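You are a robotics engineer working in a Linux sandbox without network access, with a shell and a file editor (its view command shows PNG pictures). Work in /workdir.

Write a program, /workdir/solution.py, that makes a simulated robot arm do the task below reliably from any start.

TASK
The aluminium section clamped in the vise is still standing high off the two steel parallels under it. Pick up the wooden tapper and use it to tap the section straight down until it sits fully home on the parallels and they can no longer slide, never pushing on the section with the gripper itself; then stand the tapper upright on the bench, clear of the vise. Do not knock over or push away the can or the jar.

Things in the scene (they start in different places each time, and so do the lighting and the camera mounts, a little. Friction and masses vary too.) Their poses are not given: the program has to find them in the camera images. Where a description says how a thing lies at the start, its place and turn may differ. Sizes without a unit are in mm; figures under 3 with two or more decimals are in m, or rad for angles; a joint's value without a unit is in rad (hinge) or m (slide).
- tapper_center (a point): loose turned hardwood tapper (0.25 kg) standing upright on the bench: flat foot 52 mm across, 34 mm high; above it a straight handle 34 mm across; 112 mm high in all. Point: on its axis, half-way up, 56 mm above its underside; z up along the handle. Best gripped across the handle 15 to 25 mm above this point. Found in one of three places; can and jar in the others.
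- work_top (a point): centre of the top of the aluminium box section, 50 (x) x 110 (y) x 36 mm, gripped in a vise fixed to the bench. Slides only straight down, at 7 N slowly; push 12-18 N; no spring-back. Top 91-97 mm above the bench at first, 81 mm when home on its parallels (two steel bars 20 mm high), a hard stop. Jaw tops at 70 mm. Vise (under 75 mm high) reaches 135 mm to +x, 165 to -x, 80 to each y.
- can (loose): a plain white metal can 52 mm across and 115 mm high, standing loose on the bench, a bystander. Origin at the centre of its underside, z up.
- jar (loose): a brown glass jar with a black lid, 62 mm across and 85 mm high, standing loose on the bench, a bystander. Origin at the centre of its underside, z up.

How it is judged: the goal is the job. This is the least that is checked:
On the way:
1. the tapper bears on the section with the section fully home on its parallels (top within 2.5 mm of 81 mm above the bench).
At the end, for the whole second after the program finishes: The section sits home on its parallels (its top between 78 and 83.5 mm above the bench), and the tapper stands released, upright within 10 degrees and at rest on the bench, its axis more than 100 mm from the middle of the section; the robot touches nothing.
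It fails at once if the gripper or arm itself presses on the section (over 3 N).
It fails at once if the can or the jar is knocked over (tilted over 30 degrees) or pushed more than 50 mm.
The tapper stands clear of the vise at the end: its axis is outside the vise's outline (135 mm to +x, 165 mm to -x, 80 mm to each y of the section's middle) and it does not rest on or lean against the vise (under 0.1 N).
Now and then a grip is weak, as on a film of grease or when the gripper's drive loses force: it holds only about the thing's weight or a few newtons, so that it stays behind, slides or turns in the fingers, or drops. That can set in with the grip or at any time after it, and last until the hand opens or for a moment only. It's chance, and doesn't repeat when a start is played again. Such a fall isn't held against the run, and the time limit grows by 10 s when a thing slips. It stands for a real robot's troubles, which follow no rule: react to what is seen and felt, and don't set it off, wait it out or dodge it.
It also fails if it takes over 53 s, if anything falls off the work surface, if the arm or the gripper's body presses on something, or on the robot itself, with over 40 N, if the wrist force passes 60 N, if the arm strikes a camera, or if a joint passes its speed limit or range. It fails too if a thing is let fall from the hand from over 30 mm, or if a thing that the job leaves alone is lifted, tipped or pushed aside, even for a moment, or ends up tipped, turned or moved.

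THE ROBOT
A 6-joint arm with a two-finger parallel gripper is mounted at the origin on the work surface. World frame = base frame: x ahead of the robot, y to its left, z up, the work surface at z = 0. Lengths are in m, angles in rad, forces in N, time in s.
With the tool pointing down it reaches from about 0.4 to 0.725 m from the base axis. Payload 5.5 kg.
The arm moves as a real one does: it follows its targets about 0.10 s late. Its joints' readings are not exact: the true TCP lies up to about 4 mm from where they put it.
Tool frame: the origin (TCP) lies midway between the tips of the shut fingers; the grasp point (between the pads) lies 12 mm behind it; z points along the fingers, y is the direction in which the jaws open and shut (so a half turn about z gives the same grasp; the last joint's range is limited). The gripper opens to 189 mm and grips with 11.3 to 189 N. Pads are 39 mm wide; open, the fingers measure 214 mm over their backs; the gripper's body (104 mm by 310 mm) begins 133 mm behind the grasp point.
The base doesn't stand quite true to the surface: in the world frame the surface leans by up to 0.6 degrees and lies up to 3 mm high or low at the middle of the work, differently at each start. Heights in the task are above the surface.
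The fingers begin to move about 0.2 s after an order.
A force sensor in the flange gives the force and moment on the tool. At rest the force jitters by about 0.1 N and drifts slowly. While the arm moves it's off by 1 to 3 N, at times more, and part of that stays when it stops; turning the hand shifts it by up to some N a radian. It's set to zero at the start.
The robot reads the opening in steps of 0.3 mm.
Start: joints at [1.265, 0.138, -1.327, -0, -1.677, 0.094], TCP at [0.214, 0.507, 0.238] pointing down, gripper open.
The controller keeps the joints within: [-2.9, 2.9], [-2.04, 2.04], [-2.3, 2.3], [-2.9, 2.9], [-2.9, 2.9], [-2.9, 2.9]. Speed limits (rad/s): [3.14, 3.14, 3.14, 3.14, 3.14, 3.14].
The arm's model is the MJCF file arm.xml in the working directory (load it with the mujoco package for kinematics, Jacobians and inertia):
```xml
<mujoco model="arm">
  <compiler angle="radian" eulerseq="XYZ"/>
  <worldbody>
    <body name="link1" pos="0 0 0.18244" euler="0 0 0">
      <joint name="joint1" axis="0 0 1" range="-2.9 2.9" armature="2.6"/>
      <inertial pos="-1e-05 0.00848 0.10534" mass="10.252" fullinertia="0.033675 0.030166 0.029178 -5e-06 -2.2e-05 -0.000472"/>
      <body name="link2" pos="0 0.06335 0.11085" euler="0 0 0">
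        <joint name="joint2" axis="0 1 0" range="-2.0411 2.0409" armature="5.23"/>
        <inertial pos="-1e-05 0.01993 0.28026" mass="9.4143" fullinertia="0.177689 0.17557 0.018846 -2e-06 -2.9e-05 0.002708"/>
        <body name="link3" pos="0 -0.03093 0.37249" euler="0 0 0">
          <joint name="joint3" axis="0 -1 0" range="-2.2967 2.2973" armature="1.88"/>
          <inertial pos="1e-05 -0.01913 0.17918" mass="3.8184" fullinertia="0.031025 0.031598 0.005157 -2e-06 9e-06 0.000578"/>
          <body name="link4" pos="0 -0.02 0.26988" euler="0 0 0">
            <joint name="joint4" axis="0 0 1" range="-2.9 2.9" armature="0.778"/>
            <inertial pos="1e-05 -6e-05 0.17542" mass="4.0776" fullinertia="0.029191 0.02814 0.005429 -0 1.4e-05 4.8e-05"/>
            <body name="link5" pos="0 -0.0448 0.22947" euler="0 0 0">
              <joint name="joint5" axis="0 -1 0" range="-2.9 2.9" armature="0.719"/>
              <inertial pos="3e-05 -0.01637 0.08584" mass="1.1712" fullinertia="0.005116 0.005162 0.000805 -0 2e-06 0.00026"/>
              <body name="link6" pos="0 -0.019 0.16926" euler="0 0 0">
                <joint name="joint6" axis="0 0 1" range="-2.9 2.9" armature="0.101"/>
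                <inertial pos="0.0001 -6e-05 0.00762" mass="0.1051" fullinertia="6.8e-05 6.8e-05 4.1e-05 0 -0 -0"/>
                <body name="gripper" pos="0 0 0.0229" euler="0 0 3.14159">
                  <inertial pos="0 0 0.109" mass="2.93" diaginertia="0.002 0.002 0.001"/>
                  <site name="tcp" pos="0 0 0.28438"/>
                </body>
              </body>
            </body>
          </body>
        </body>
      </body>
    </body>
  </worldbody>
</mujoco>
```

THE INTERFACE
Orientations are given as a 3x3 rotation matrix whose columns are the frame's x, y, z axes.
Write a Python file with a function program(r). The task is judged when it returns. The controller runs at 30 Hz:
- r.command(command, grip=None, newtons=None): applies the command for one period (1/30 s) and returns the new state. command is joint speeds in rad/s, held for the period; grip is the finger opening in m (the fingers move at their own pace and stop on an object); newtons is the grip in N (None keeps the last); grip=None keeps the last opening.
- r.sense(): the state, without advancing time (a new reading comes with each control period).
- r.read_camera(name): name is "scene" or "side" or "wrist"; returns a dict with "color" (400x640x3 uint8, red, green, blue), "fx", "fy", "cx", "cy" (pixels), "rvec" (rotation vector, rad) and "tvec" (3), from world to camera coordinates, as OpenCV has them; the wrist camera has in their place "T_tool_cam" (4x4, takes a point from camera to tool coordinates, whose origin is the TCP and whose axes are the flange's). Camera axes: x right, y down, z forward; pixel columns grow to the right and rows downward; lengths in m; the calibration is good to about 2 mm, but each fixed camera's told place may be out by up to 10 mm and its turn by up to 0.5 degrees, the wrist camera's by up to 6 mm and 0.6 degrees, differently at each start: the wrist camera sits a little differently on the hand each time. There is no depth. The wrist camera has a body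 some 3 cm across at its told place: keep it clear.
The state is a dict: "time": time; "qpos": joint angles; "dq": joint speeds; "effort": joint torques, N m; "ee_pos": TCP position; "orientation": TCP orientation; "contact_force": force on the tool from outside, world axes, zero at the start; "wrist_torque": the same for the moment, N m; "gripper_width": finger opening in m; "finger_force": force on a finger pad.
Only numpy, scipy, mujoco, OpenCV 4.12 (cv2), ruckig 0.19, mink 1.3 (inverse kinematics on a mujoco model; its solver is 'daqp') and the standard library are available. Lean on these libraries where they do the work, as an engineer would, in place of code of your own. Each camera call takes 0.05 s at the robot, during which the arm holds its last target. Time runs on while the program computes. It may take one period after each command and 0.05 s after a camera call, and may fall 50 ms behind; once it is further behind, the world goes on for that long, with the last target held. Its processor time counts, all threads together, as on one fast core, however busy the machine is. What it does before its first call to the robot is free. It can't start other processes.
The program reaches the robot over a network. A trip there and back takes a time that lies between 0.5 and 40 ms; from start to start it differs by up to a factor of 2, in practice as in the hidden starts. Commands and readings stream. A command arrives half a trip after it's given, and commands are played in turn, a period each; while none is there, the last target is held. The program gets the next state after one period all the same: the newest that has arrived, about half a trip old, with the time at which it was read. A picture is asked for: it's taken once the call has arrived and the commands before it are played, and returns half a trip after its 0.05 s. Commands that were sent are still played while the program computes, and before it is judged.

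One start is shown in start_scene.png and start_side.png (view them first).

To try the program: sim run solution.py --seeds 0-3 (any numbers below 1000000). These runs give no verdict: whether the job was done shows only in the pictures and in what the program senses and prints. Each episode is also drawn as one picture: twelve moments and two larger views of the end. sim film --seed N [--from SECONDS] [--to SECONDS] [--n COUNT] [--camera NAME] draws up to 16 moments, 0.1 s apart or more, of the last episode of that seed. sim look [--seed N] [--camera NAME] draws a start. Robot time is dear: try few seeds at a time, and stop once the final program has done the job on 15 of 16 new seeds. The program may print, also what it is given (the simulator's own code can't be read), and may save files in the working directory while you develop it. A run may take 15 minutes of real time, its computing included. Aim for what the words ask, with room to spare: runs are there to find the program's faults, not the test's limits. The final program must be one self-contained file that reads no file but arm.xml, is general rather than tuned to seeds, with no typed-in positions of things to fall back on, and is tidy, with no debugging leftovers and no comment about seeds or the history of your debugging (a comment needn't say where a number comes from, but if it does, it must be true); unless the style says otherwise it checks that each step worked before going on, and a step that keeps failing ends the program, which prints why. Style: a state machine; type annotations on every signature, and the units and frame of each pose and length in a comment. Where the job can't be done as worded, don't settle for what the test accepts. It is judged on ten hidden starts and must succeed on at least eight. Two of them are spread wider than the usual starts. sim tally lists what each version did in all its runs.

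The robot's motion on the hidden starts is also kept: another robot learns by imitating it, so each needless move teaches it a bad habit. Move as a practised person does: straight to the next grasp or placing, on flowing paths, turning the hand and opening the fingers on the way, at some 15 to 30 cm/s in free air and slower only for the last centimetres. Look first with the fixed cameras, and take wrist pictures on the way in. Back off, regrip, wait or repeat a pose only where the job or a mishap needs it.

```bash
cd /workdir; ls -la; cat arm.xml | head -5; sim --help; nproc
```

View /workdir/start_scene.png

View /workdir/start_side.png

```text
total 740
drwxr-xr-x  3 agent agent   4096 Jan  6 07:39 .
drwxr-xr-x 23 root  root    4096 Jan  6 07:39 ..
-rw-r--r--  1 agent agent   2090 Jan  1  1970 arm.xml
drwxr-xr-x  2 agent agent   4096 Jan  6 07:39 pics
-rw-r--r--  1 agent agent 367875 Jan  1  1970 start_scene.png
-rw-r--r--  1 agent agent 370066 Jan  1  1970 start_side.png
<mujoco model="arm">
  <compiler angle="radian" eulerseq="XYZ"/>
  <worldbody>
    <body name="link1" pos="0 0 0.18244" euler="0 0 0">
      <joint name="joint1" axis="0 0 1" range="-2.9 2.9" armature="2.6"/>
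usage: sim [-h] {run,look,film,tally} ...

positional arguments:
  {run,look,film,tally}

options:
  -h, --help            show this help message and exit
4
```

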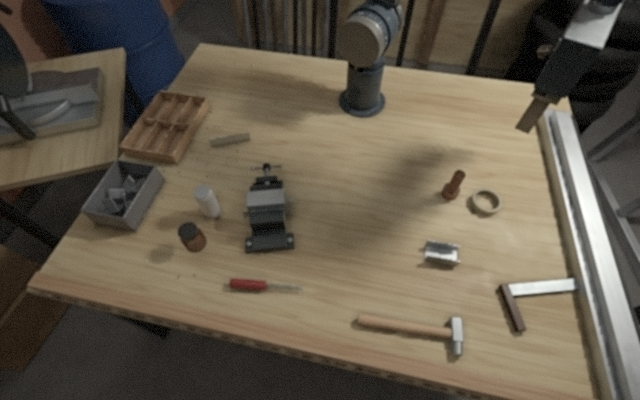

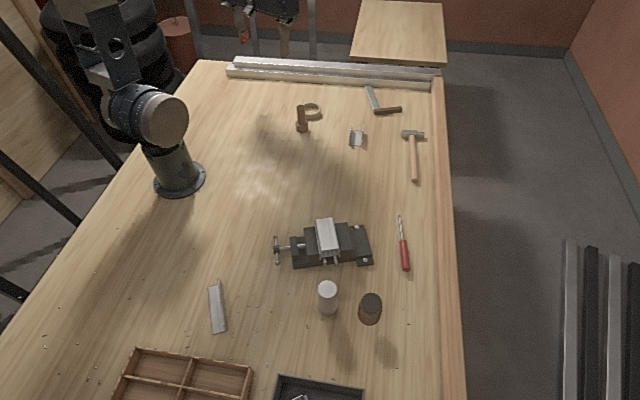

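```bash
cd /workdir; for c in run look film tally; do sim $c --help; done; ls pics; for s in 0 1 2 3 4 5; do sim look --seed $s; done; python3 -c "import matplotlib, PIL"; python3 --version
```

```text
usage: sim run [-h] [--seeds SEEDS] [--film] program

positional arguments:
  program

options:
  -h, --help     show this help message and exit
  --seeds SEEDS
  --film
usage: sim look [-h] [--seed SEED] [--camera CAMERA]

options:
  -h, --help       show this help message and exit
  --seed SEED
  --camera CAMERA
usage: sim film [-h] [--seed SEED] [--from START] [--to STOP] [--n N]
                [--camera CAMERA]

options:
  -h, --help       show this help message and exit
  --seed SEED
  --from START
  --to STOP
  --n N
  --camera CAMERA
usage: sim tally [-h] [program]

positional arguments:
  program

options:
  -h, --help  show this help message and exit
picture: /workdir/pics/look_1.png
picture: /workdir/pics/look_2.png
picture: /workdir/pics/look_3.png
picture: /workdir/pics/look_4.png
picture: /workdir/pics/look_5.png
picture: /workdir/pics/look_6.png
Python 3.13.15
Traceback (most recent call last):
  File "<string>", line 1, in <module>
    import matplotlib, PIL
ModuleNotFoundError: No module named 'matplotlib'
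```

View /workdir/pics/look_1.png

View /workdir/pics/look_2.png

View /workdir/pics/look_3.png

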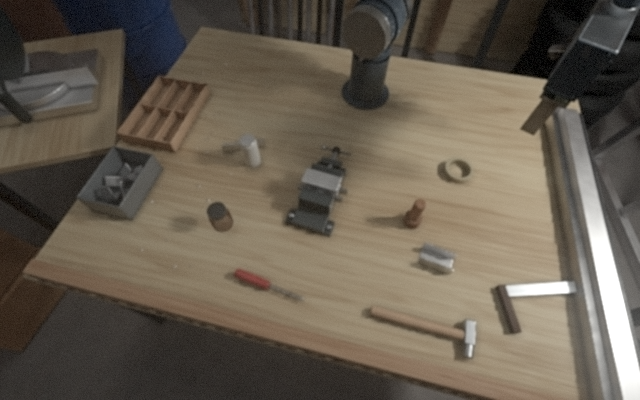

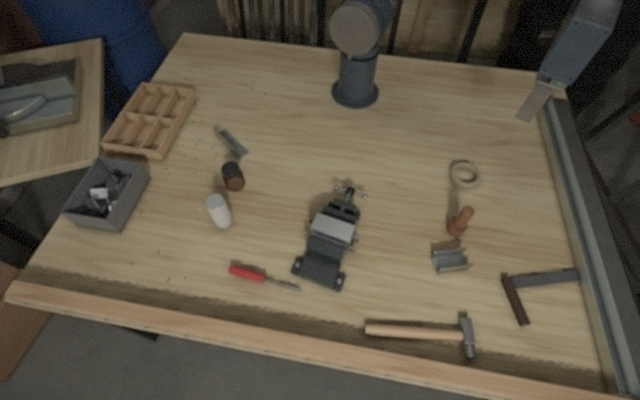

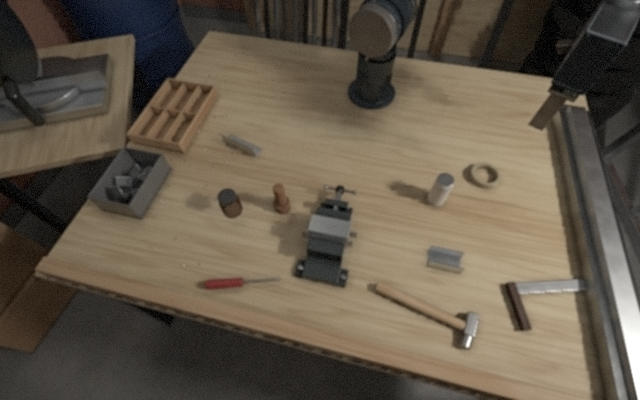

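```bash
cd /workdir; mkdir -p dev data; cat > dev/cap.py <<'E'
import pickle, time, os, numpy as np
def program(r):
    d={n:r.read_camera(n) for n in ("scene","side","wrist")}
    d["state"]=r.sense()
    k=len([f for f in os.listdir("data") if f.startswith("cap")])
    pickle.dump(d,open(f"data/cap_{time.time_ns()}.pkl","wb"))
    np.set_printoptions(precision=4,suppress=True)
    for n in ("scene","side","wrist"):
        print(n,{a:b for a,b in d[n].items() if a!="color"})
    print(d["state"])
E
sim run dev/cap.py --seeds 0-1; ls data pics
```

```text
seed 0: ran (1.5 s)
  peaks (forces smoothed over 0.04 s; joint_speed as a share of its limit): {'wrist_N': 0.06, 'joint_speed': 0.0}
  printed:
    scene {'fx': 339.1911272564452, 'fy': 339.1911272564452, 'cx': 319.16731214661246, 'cy': 194.13588747064898, 'rvec': array([ 1.6832,  2.146 , -0.5946]), 'tvec': array([ 0.1725, -0.3835,  1.33  ])}
    side {'fx': 358.8367408020974, 'fy': 358.8367408020974, 'cx': 322.8976672062178, 'cy': 199.48251485517383, 'rvec': array([ 2.4086,  0.2337, -0.0829]), 'tvec': array([-0.5224, -0.0699,  1.3085])}
    wrist {'fx': 327.8259116415209, 'fy': 327.8259116415209, 'cx': 319.874832345361, 'cy': 206.9899667414126, 'T_tool_cam': array([[-0.0003, -0.9667, -0.256 ,  0.0928],
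           [ 1.    , -0.0004,  0.0002, -0.008 ],
           [-0.0003, -0.256 ,  0.9667, -0.2466],
           [ 0.    ,  0.    ,  0.    ,  1.    ]])}
    {'time': 0.1917, 'qpos': array([ 1.2646,  0.138 , -1.3278,  0.0001, -1.6767,  0.0936]), 'dq': array([-0.0008, -0.0017, -0.0009, -0.0003,  0.0006, -0.0025]), 'effort': array([ -0.0638, -53.9068,  44.1919,  -3.4809,  -0.0747,   0.0155]), 'ee_pos': array([0.214 , 0.5065, 0.238 ]), 'orientation': array([[ 0.3892,  0.9211, -0.0004],
           [ 0.9211, -0.3892, -0.0008],
           [-0.0009, -0.    , -1.    ]]), 'contact_force': array([ 0.074 ,  0.0359, -0.0211]), 'wrist_torque': array([ 0.0058, -0.0029, -0.0048]), 'finger_force': 0.0, 'gripper_width': 0.188445}
seed 1: ran (1.5 s)
  peaks (forces smoothed over 0.04 s; joint_speed as a share of its limit): {'wrist_N': 0.05, 'joint_speed': 0.0}
  printed:
    scene {'fx': 339.1911272564452, 'fy': 339.1911272564452, 'cx': 319.16731214661246, 'cy': 194.13588747064898, 'rvec': array([ 1.7314,  2.0781, -0.6032]), 'tvec': array([ 0.1359, -0.3995,  1.304 ])}
    side {'fx': 358.8367408020974, 'fy': 358.8367408020974, 'cx': 322.8976672062178, 'cy': 199.48251485517383, 'rvec': array([ 2.4318,  0.1862, -0.1084]), 'tvec': array([-0.5274, -0.0467,  1.3107])}
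    wrist {'fx': 327.8259116415209, 'fy': 327.8259116415209, 'cx': 319.874832345361, 'cy': 206.9899667414126, 'T_tool_cam': array([[-0.0003, -0.9667, -0.256 ,  0.0928],
           [ 1.    , -0.0004,  0.0002, -0.0079],
           [-0.0003, -0.256 ,  0.9667, -0.2466],
           [ 0.    ,  0.    ,  0.    ,  1.    ]])}
    {'time': 0.1917, 'qpos': array([ 1.2646,  0.138 , -1.3278,  0.0001, -1.6767,  0.0936]), 'dq': array([-0.0017, -0.0005, -0.0001, -0.0016, -0.0012, -0.0006]), 'effort': array([ -0.4597, -53.3764,  44.239 ,  -3.5442,   0.0019,   0.0116]), 'ee_pos': array([0.2139, 0.5065, 0.238 ]), 'orientation': array([[ 0.3892,  0.9212, -0.0004],
           [ 0.9211, -0.3892, -0.0008],
           [-0.0009, -0.    , -1.    ]]), 'contact_force': array([ 0.0384, -0.0241, -0.0954]), 'wrist_torque': array([ 0.0072, -0.0167, -0.011 ]), 'finger_force': 0.0, 'gripper_width': 0.188445}
2 run
data:
cap_1799221248339727630.pkl
cap_1799221248418441807.pkl

pics:
look_1.png
look_2.png
look_3.png
look_4.png
look_5.png
look_6.png
```

```bash
cd /workdir; sim run dev/cap.py --seeds 2-13 | grep -c ran; cat > dev/v.py <<'E'
import pickle,glob,cv2,numpy as np
fs=sorted(glob.glob("data/cap*"))
D=[pickle.load(open(f,"rb")) for f in fs]
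for n in("scene","side","wrist"):
    ims=[d[n]["color"][...,::-1] for d in D[:12]]
    cv2.imwrite(f"pics/all_{n}.png",np.vstack([np.hstack(ims[i:i+3]) for i in range(0,12,3)]))
for d in D:
    for n in ("scene","side"):
        R=cv2.Rodrigues(np.array(d[n]["rvec"]))[0]; print(n,(-R.T@d[n]["tvec"]).round(3),end=" ")
    print()
E
python3 dev/v.py
```

View /workdir/pics/all_scene.png

View /workdir/pics/all_side.png

View /workdir/pics/all_wrist.png

```text
12
scene [1.051 0.044 0.879] side [ 0.692 -0.783  0.952] 
scene [1.039 0.059 0.929] side [ 0.684 -0.803  0.937] 
scene [1.055 0.067 0.908] side [ 0.68  -0.784  0.97 ] 
scene [1.047 0.047 0.909] side [ 0.665 -0.795  0.954] 
scene [1.049 0.056 0.912] side [ 0.654 -0.772  0.938] 
scene [1.06  0.084 0.911] side [ 0.705 -0.81   0.971] 
scene [1.078 0.066 0.881] side [ 0.701 -0.797  0.979] 
scene [1.048 0.06  0.916] side [ 0.69  -0.795  0.955] 
scene [1.028 0.043 0.888] side [ 0.66  -0.807  0.957] 
scene [1.05  0.076 0.892] side [ 0.703 -0.776  0.96 ] 
scene [1.039 0.078 0.921] side [ 0.659 -0.772  0.979] 
scene [1.048 0.069 0.907] side [ 0.708 -0.779  0.978] 
scene [1.03  0.085 0.906] side [ 0.689 -0.797  0.985] 
scene [1.067 0.066 0.91 ] side [ 0.676 -0.794  0.97 ]
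```

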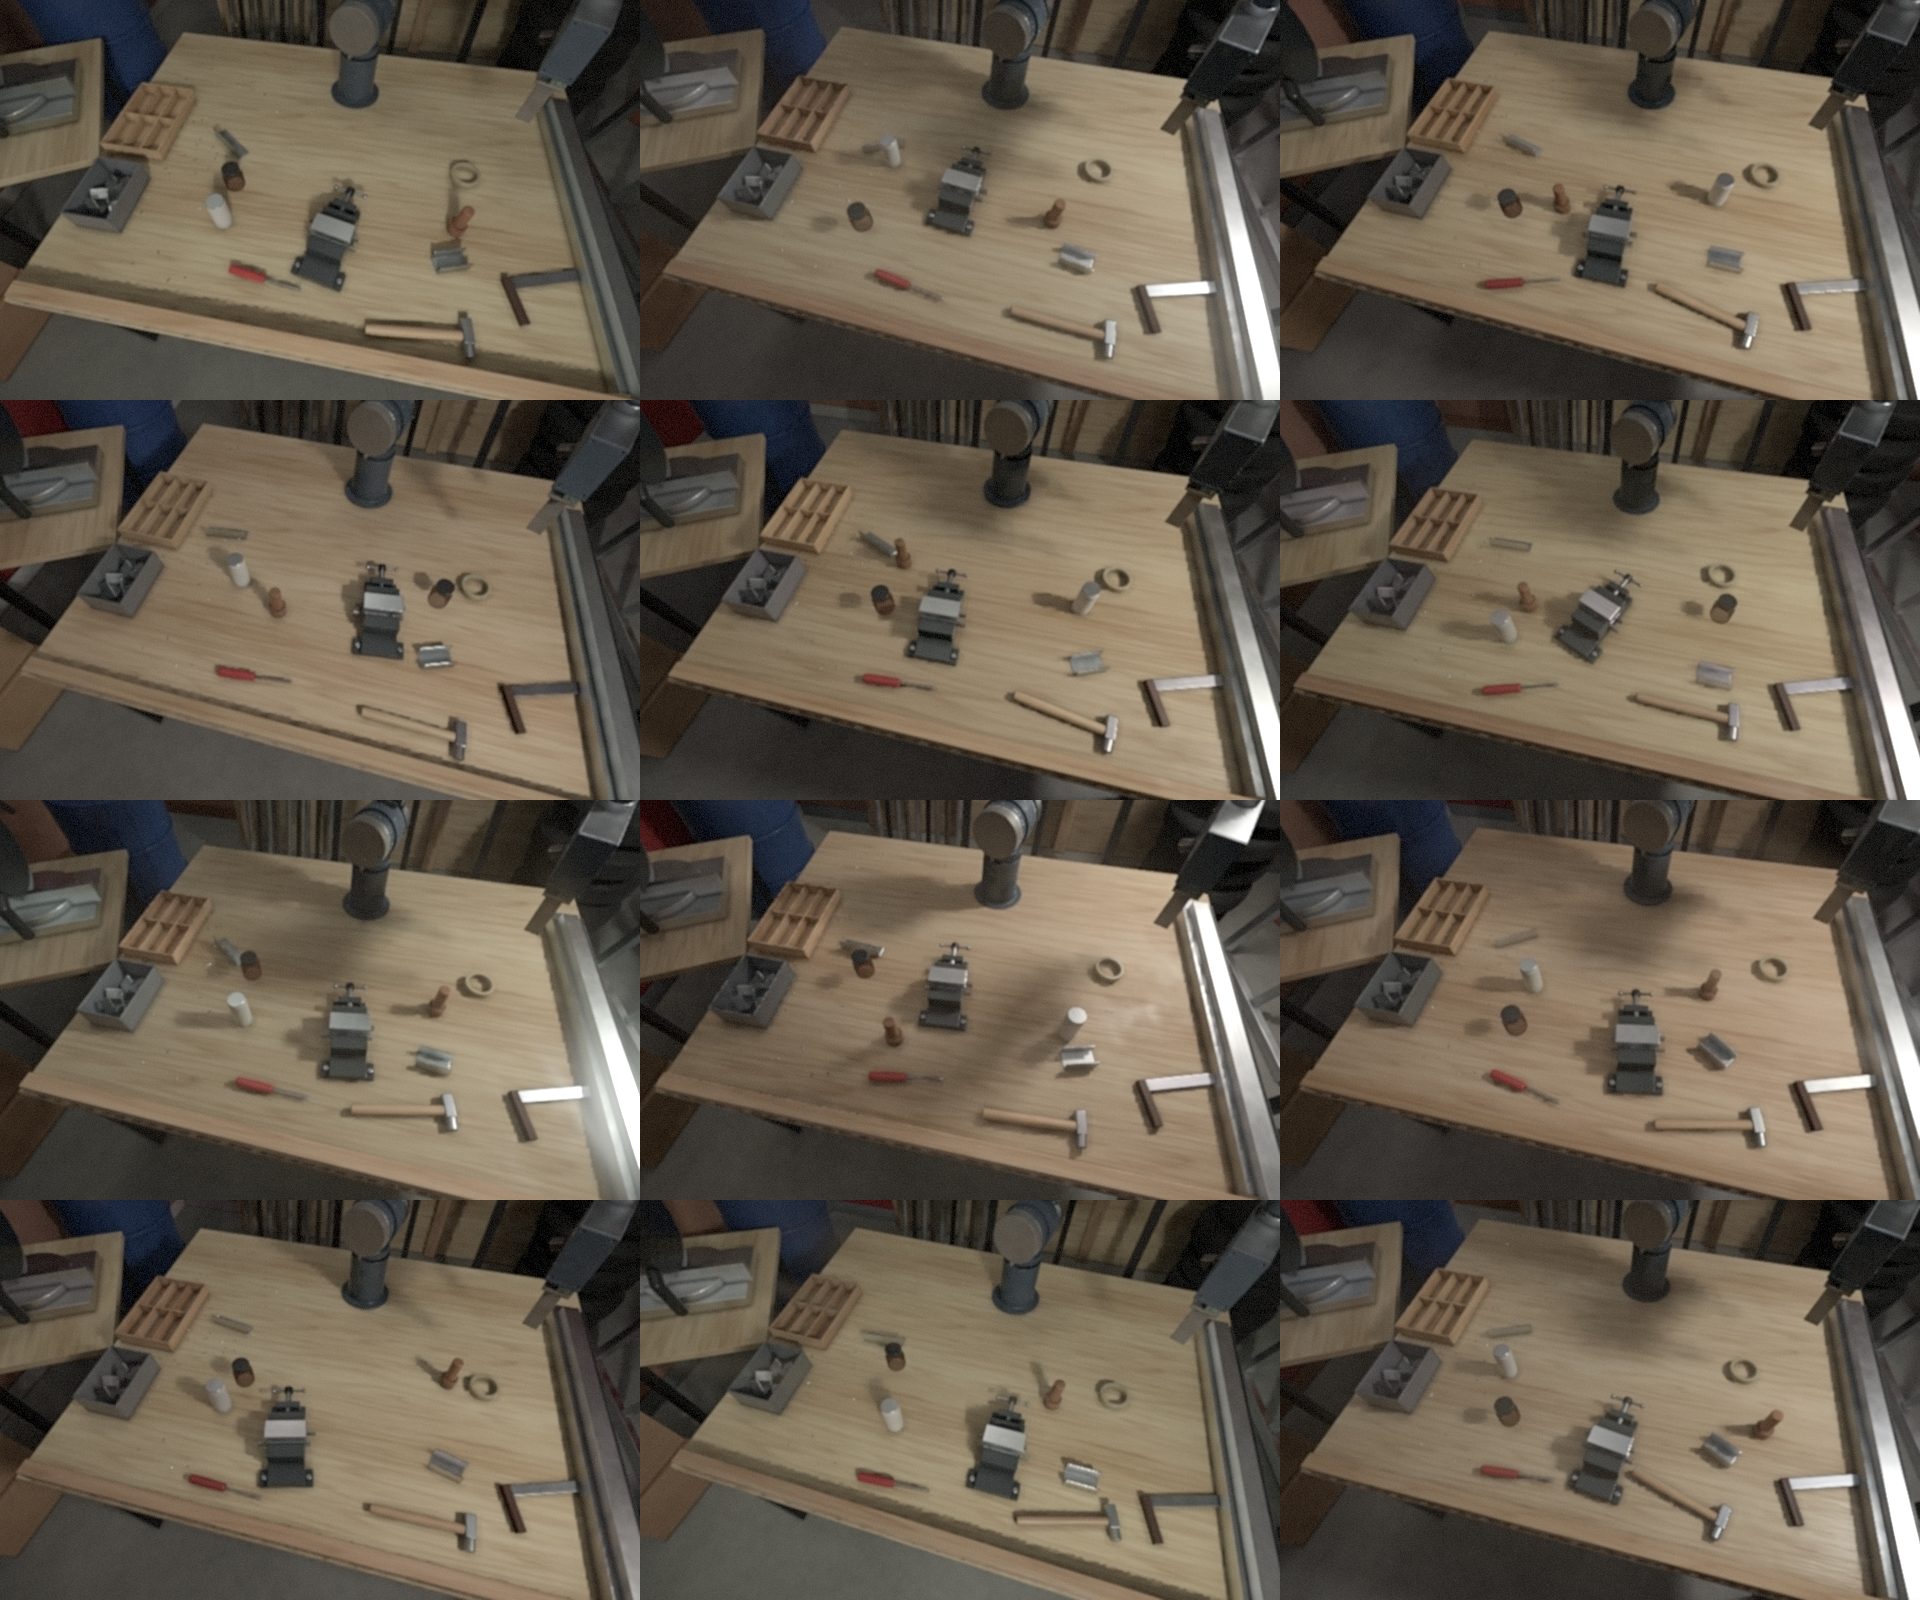

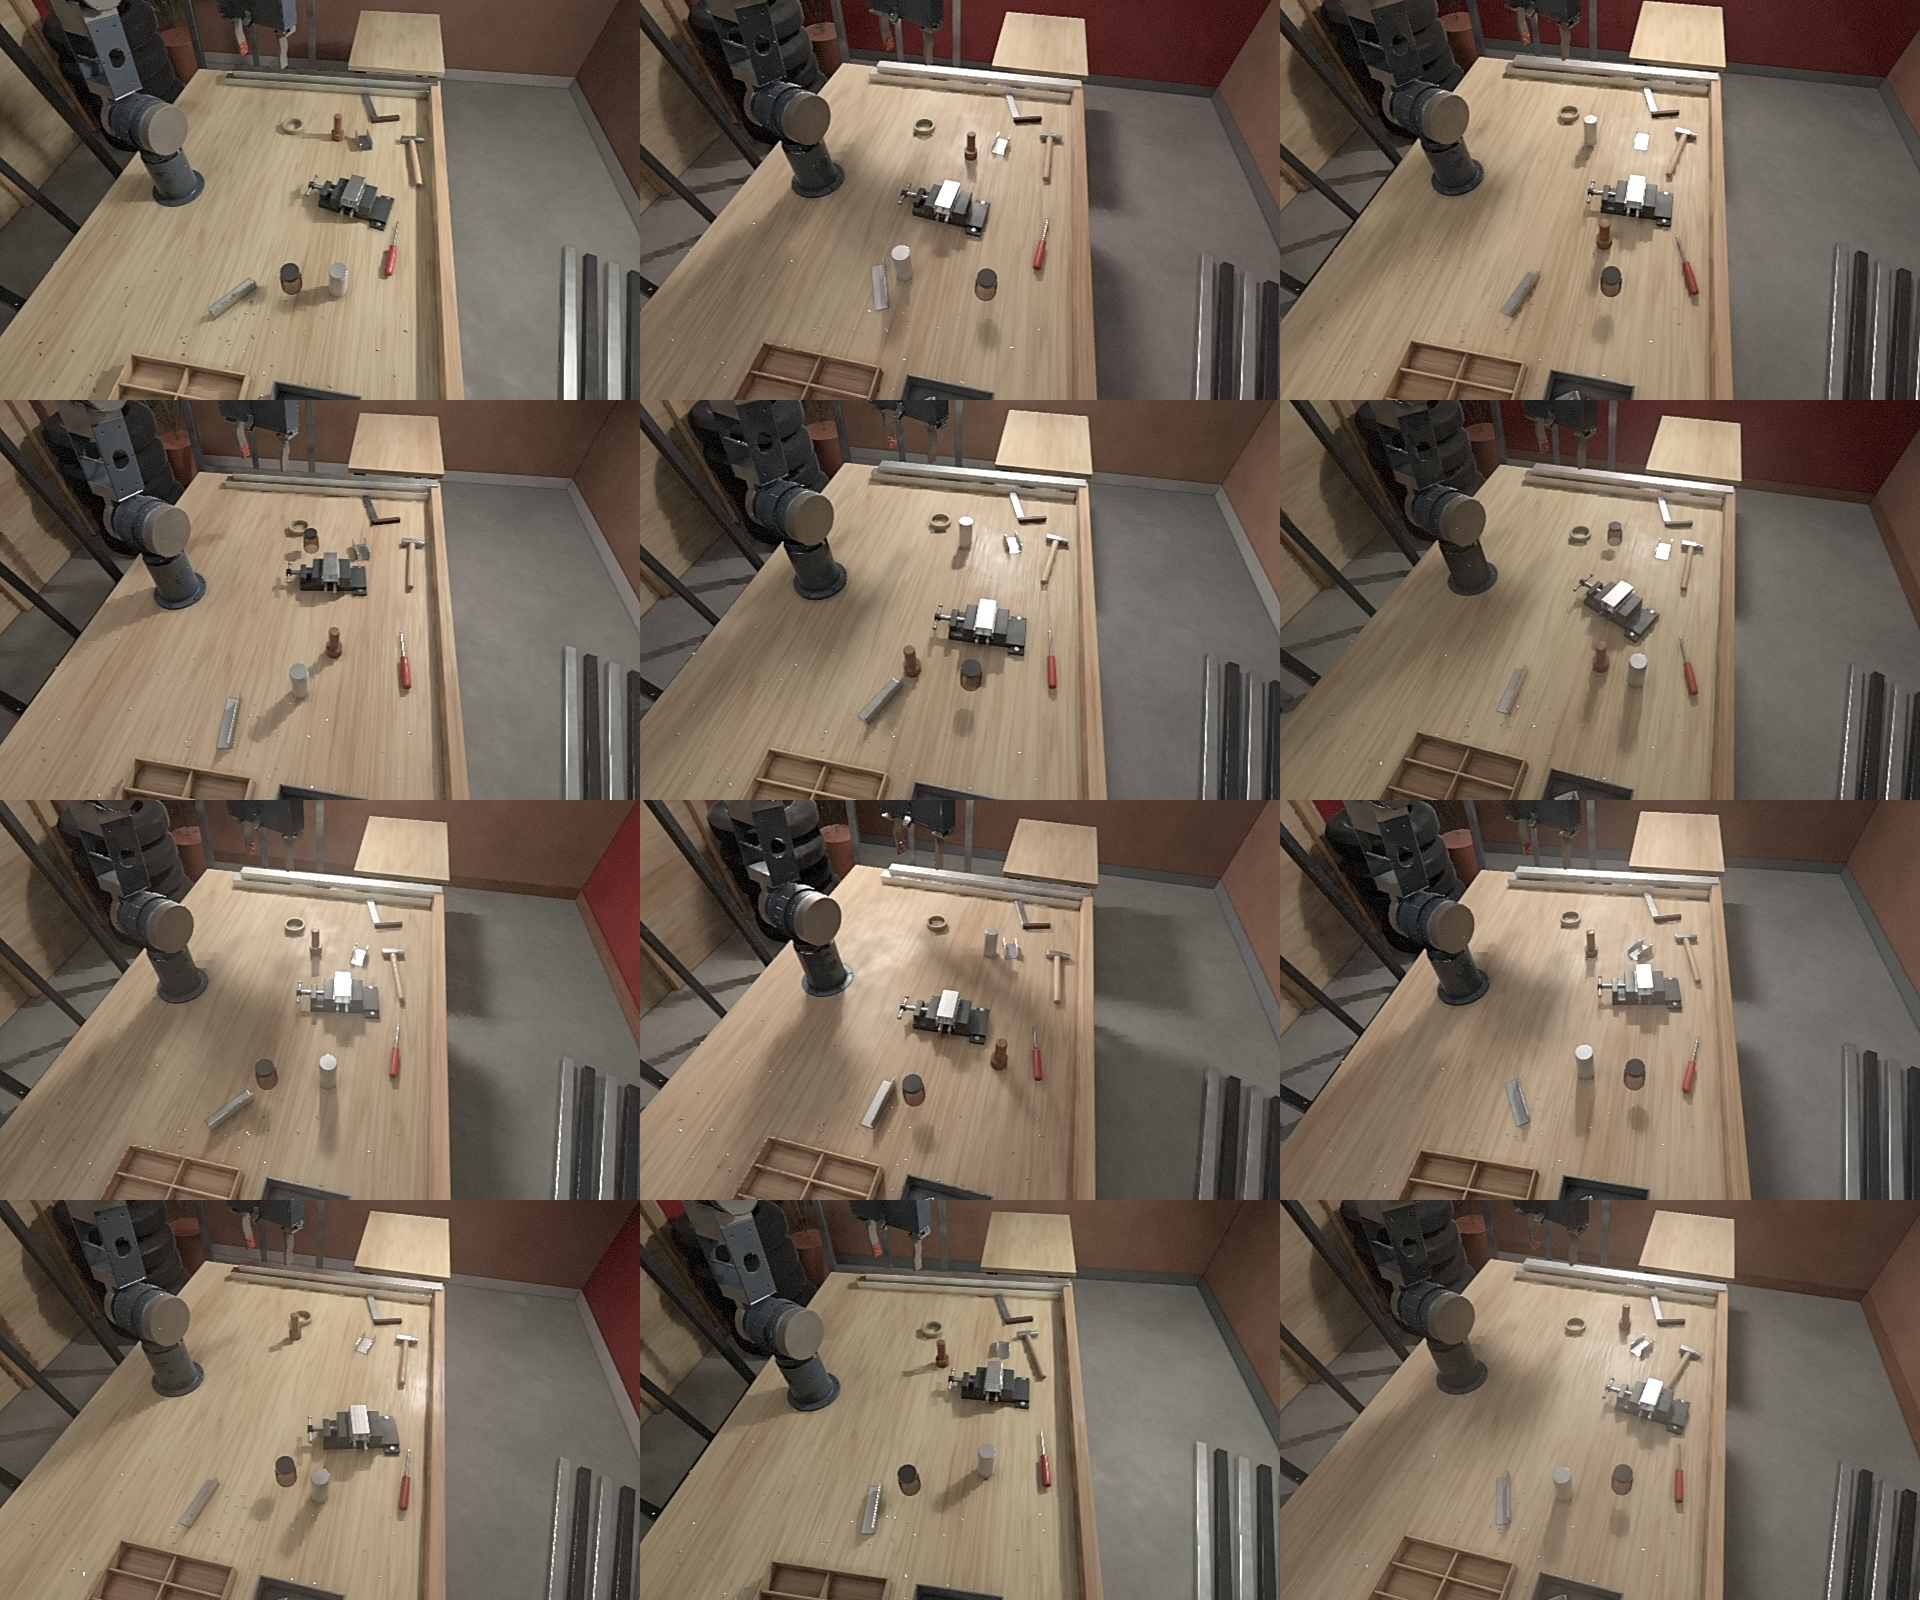

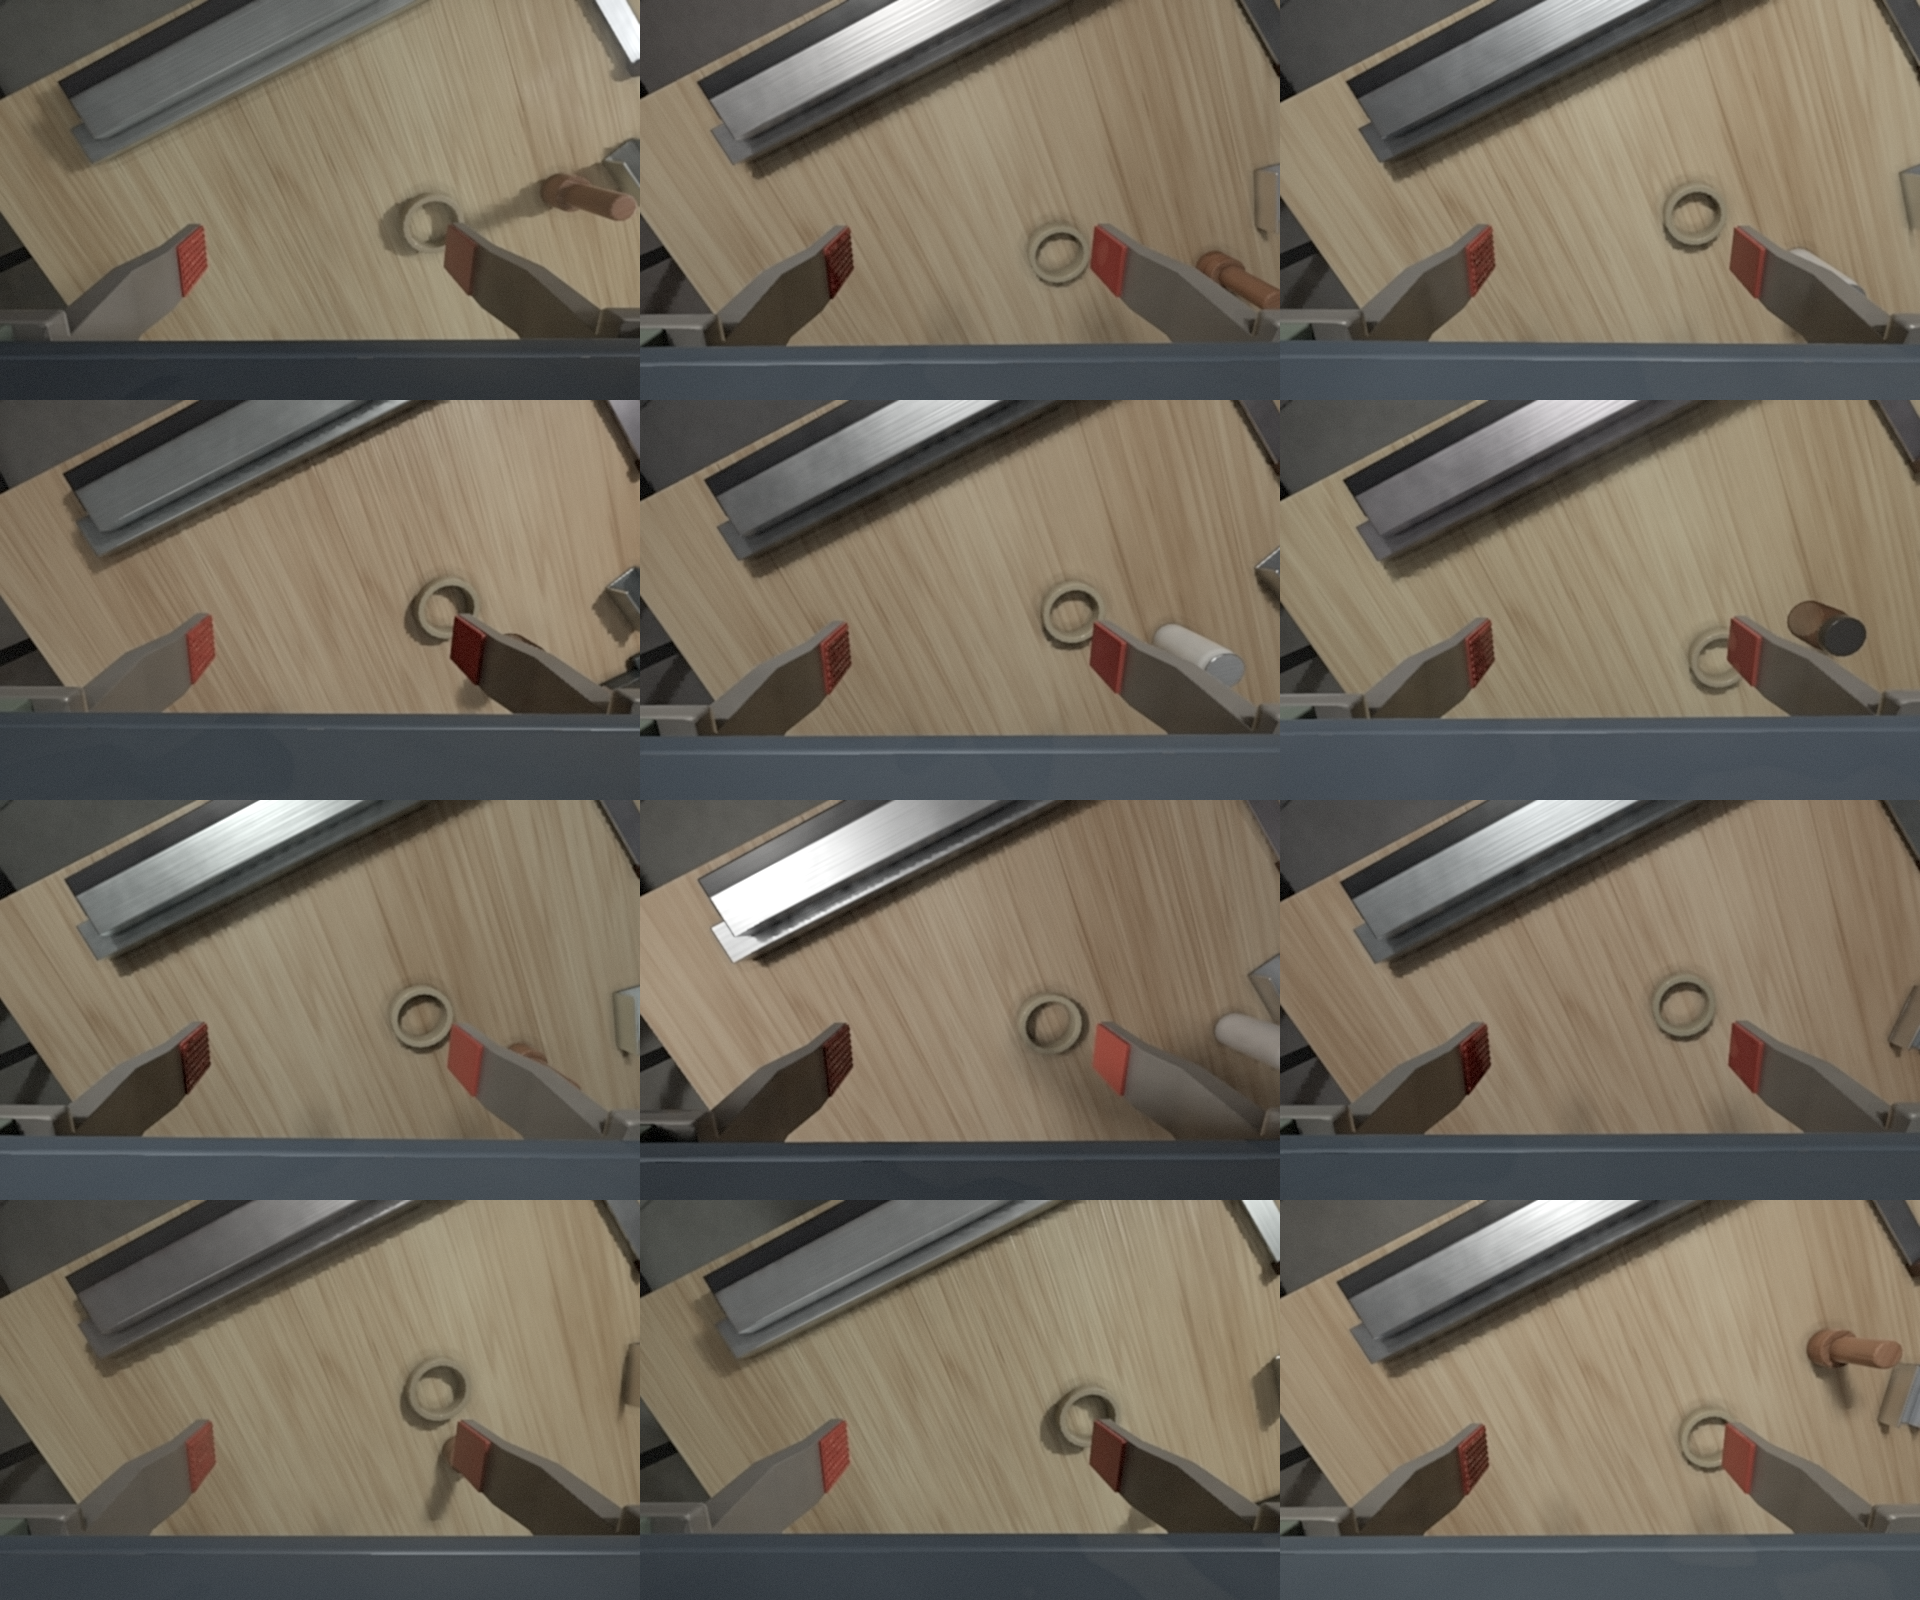

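```bash
cd /workdir; cat > dev/common.py <<'E'
import pickle,glob,cv2,numpy as np
np.set_printoptions(precision=4,suppress=True,linewidth=170)
D=[pickle.load(open(f,"rb")) for f in sorted(glob.glob("data/cap*"))]
def P(c):
    R=cv2.Rodrigues(np.array(c["rvec"]))[0]
    return np.array([[c["fx"],0,c["cx"]],[0,c["fy"],c["cy"]],[0,0,1]])@np.c_[R,c["tvec"]]
def rect(c,z,img=None,x0=.2,y0=-.55,res=.002,nx=350,ny=550):
    H=P(c)@np.array([[0,res,x0],[res,0,y0],[0,0,z],[0,0,1]])
    return cv2.warpPerspective(c["color"][...,::-1] if img is None else img,H,(ny,nx),flags=cv2.INTER_LINEAR|cv2.WARP_INVERSE_MAP)
E
cat > dev/v2.py <<'E'
from common import *
rows=[]
for i in (0,2,7,11):
    rows.append(np.hstack([rect(D[i][n],.094,res=.0012,x0=.3,y0=-.45,nx=400,ny=750) for n in("scene","side")]))
cv2.imwrite("pics/t.png",np.vstack(rows))
rows=[]
for i in (0,3,6,7,11):
  row=[]
  for n in("scene","side","wrist"):
    f=cv2.GaussianBlur(D[i][n]["color"].astype(np.float32),(0,0),.8)+4
    L=np.log(f)
    rg=L[...,0]-L[...,1]; gb=L[...,1]-L[...,2]
    m=rg-np.median(rg[150:300,200:450])
    row.append(np.clip(128+m*400,0,255).astype(np.uint8))
  rows.append(np.hstack(row))
cv2.imwrite("pics/t2.png",np.vstack(rows))
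E
PYTHONPATH=dev python3 dev/v2.py
```

View /workdir/pics/t.png

View /workdir/pics/t2.png

```text
Traceback (most recent call last):
  File "/workdir/dev/v2.py", line 1, in <module>
    from common import *
  File "/workdir/dev/common.py", line 1, in <module>
    import pickle,glob,cv2,numpy as np
ModuleNotFoundError: No module named 'cv2'
```

```text
The path /workdir/pics/t.png does not exist. Please provide a valid path.
```

```text
The path /workdir/pics/t2.png does not exist. Please provide a valid path.
```

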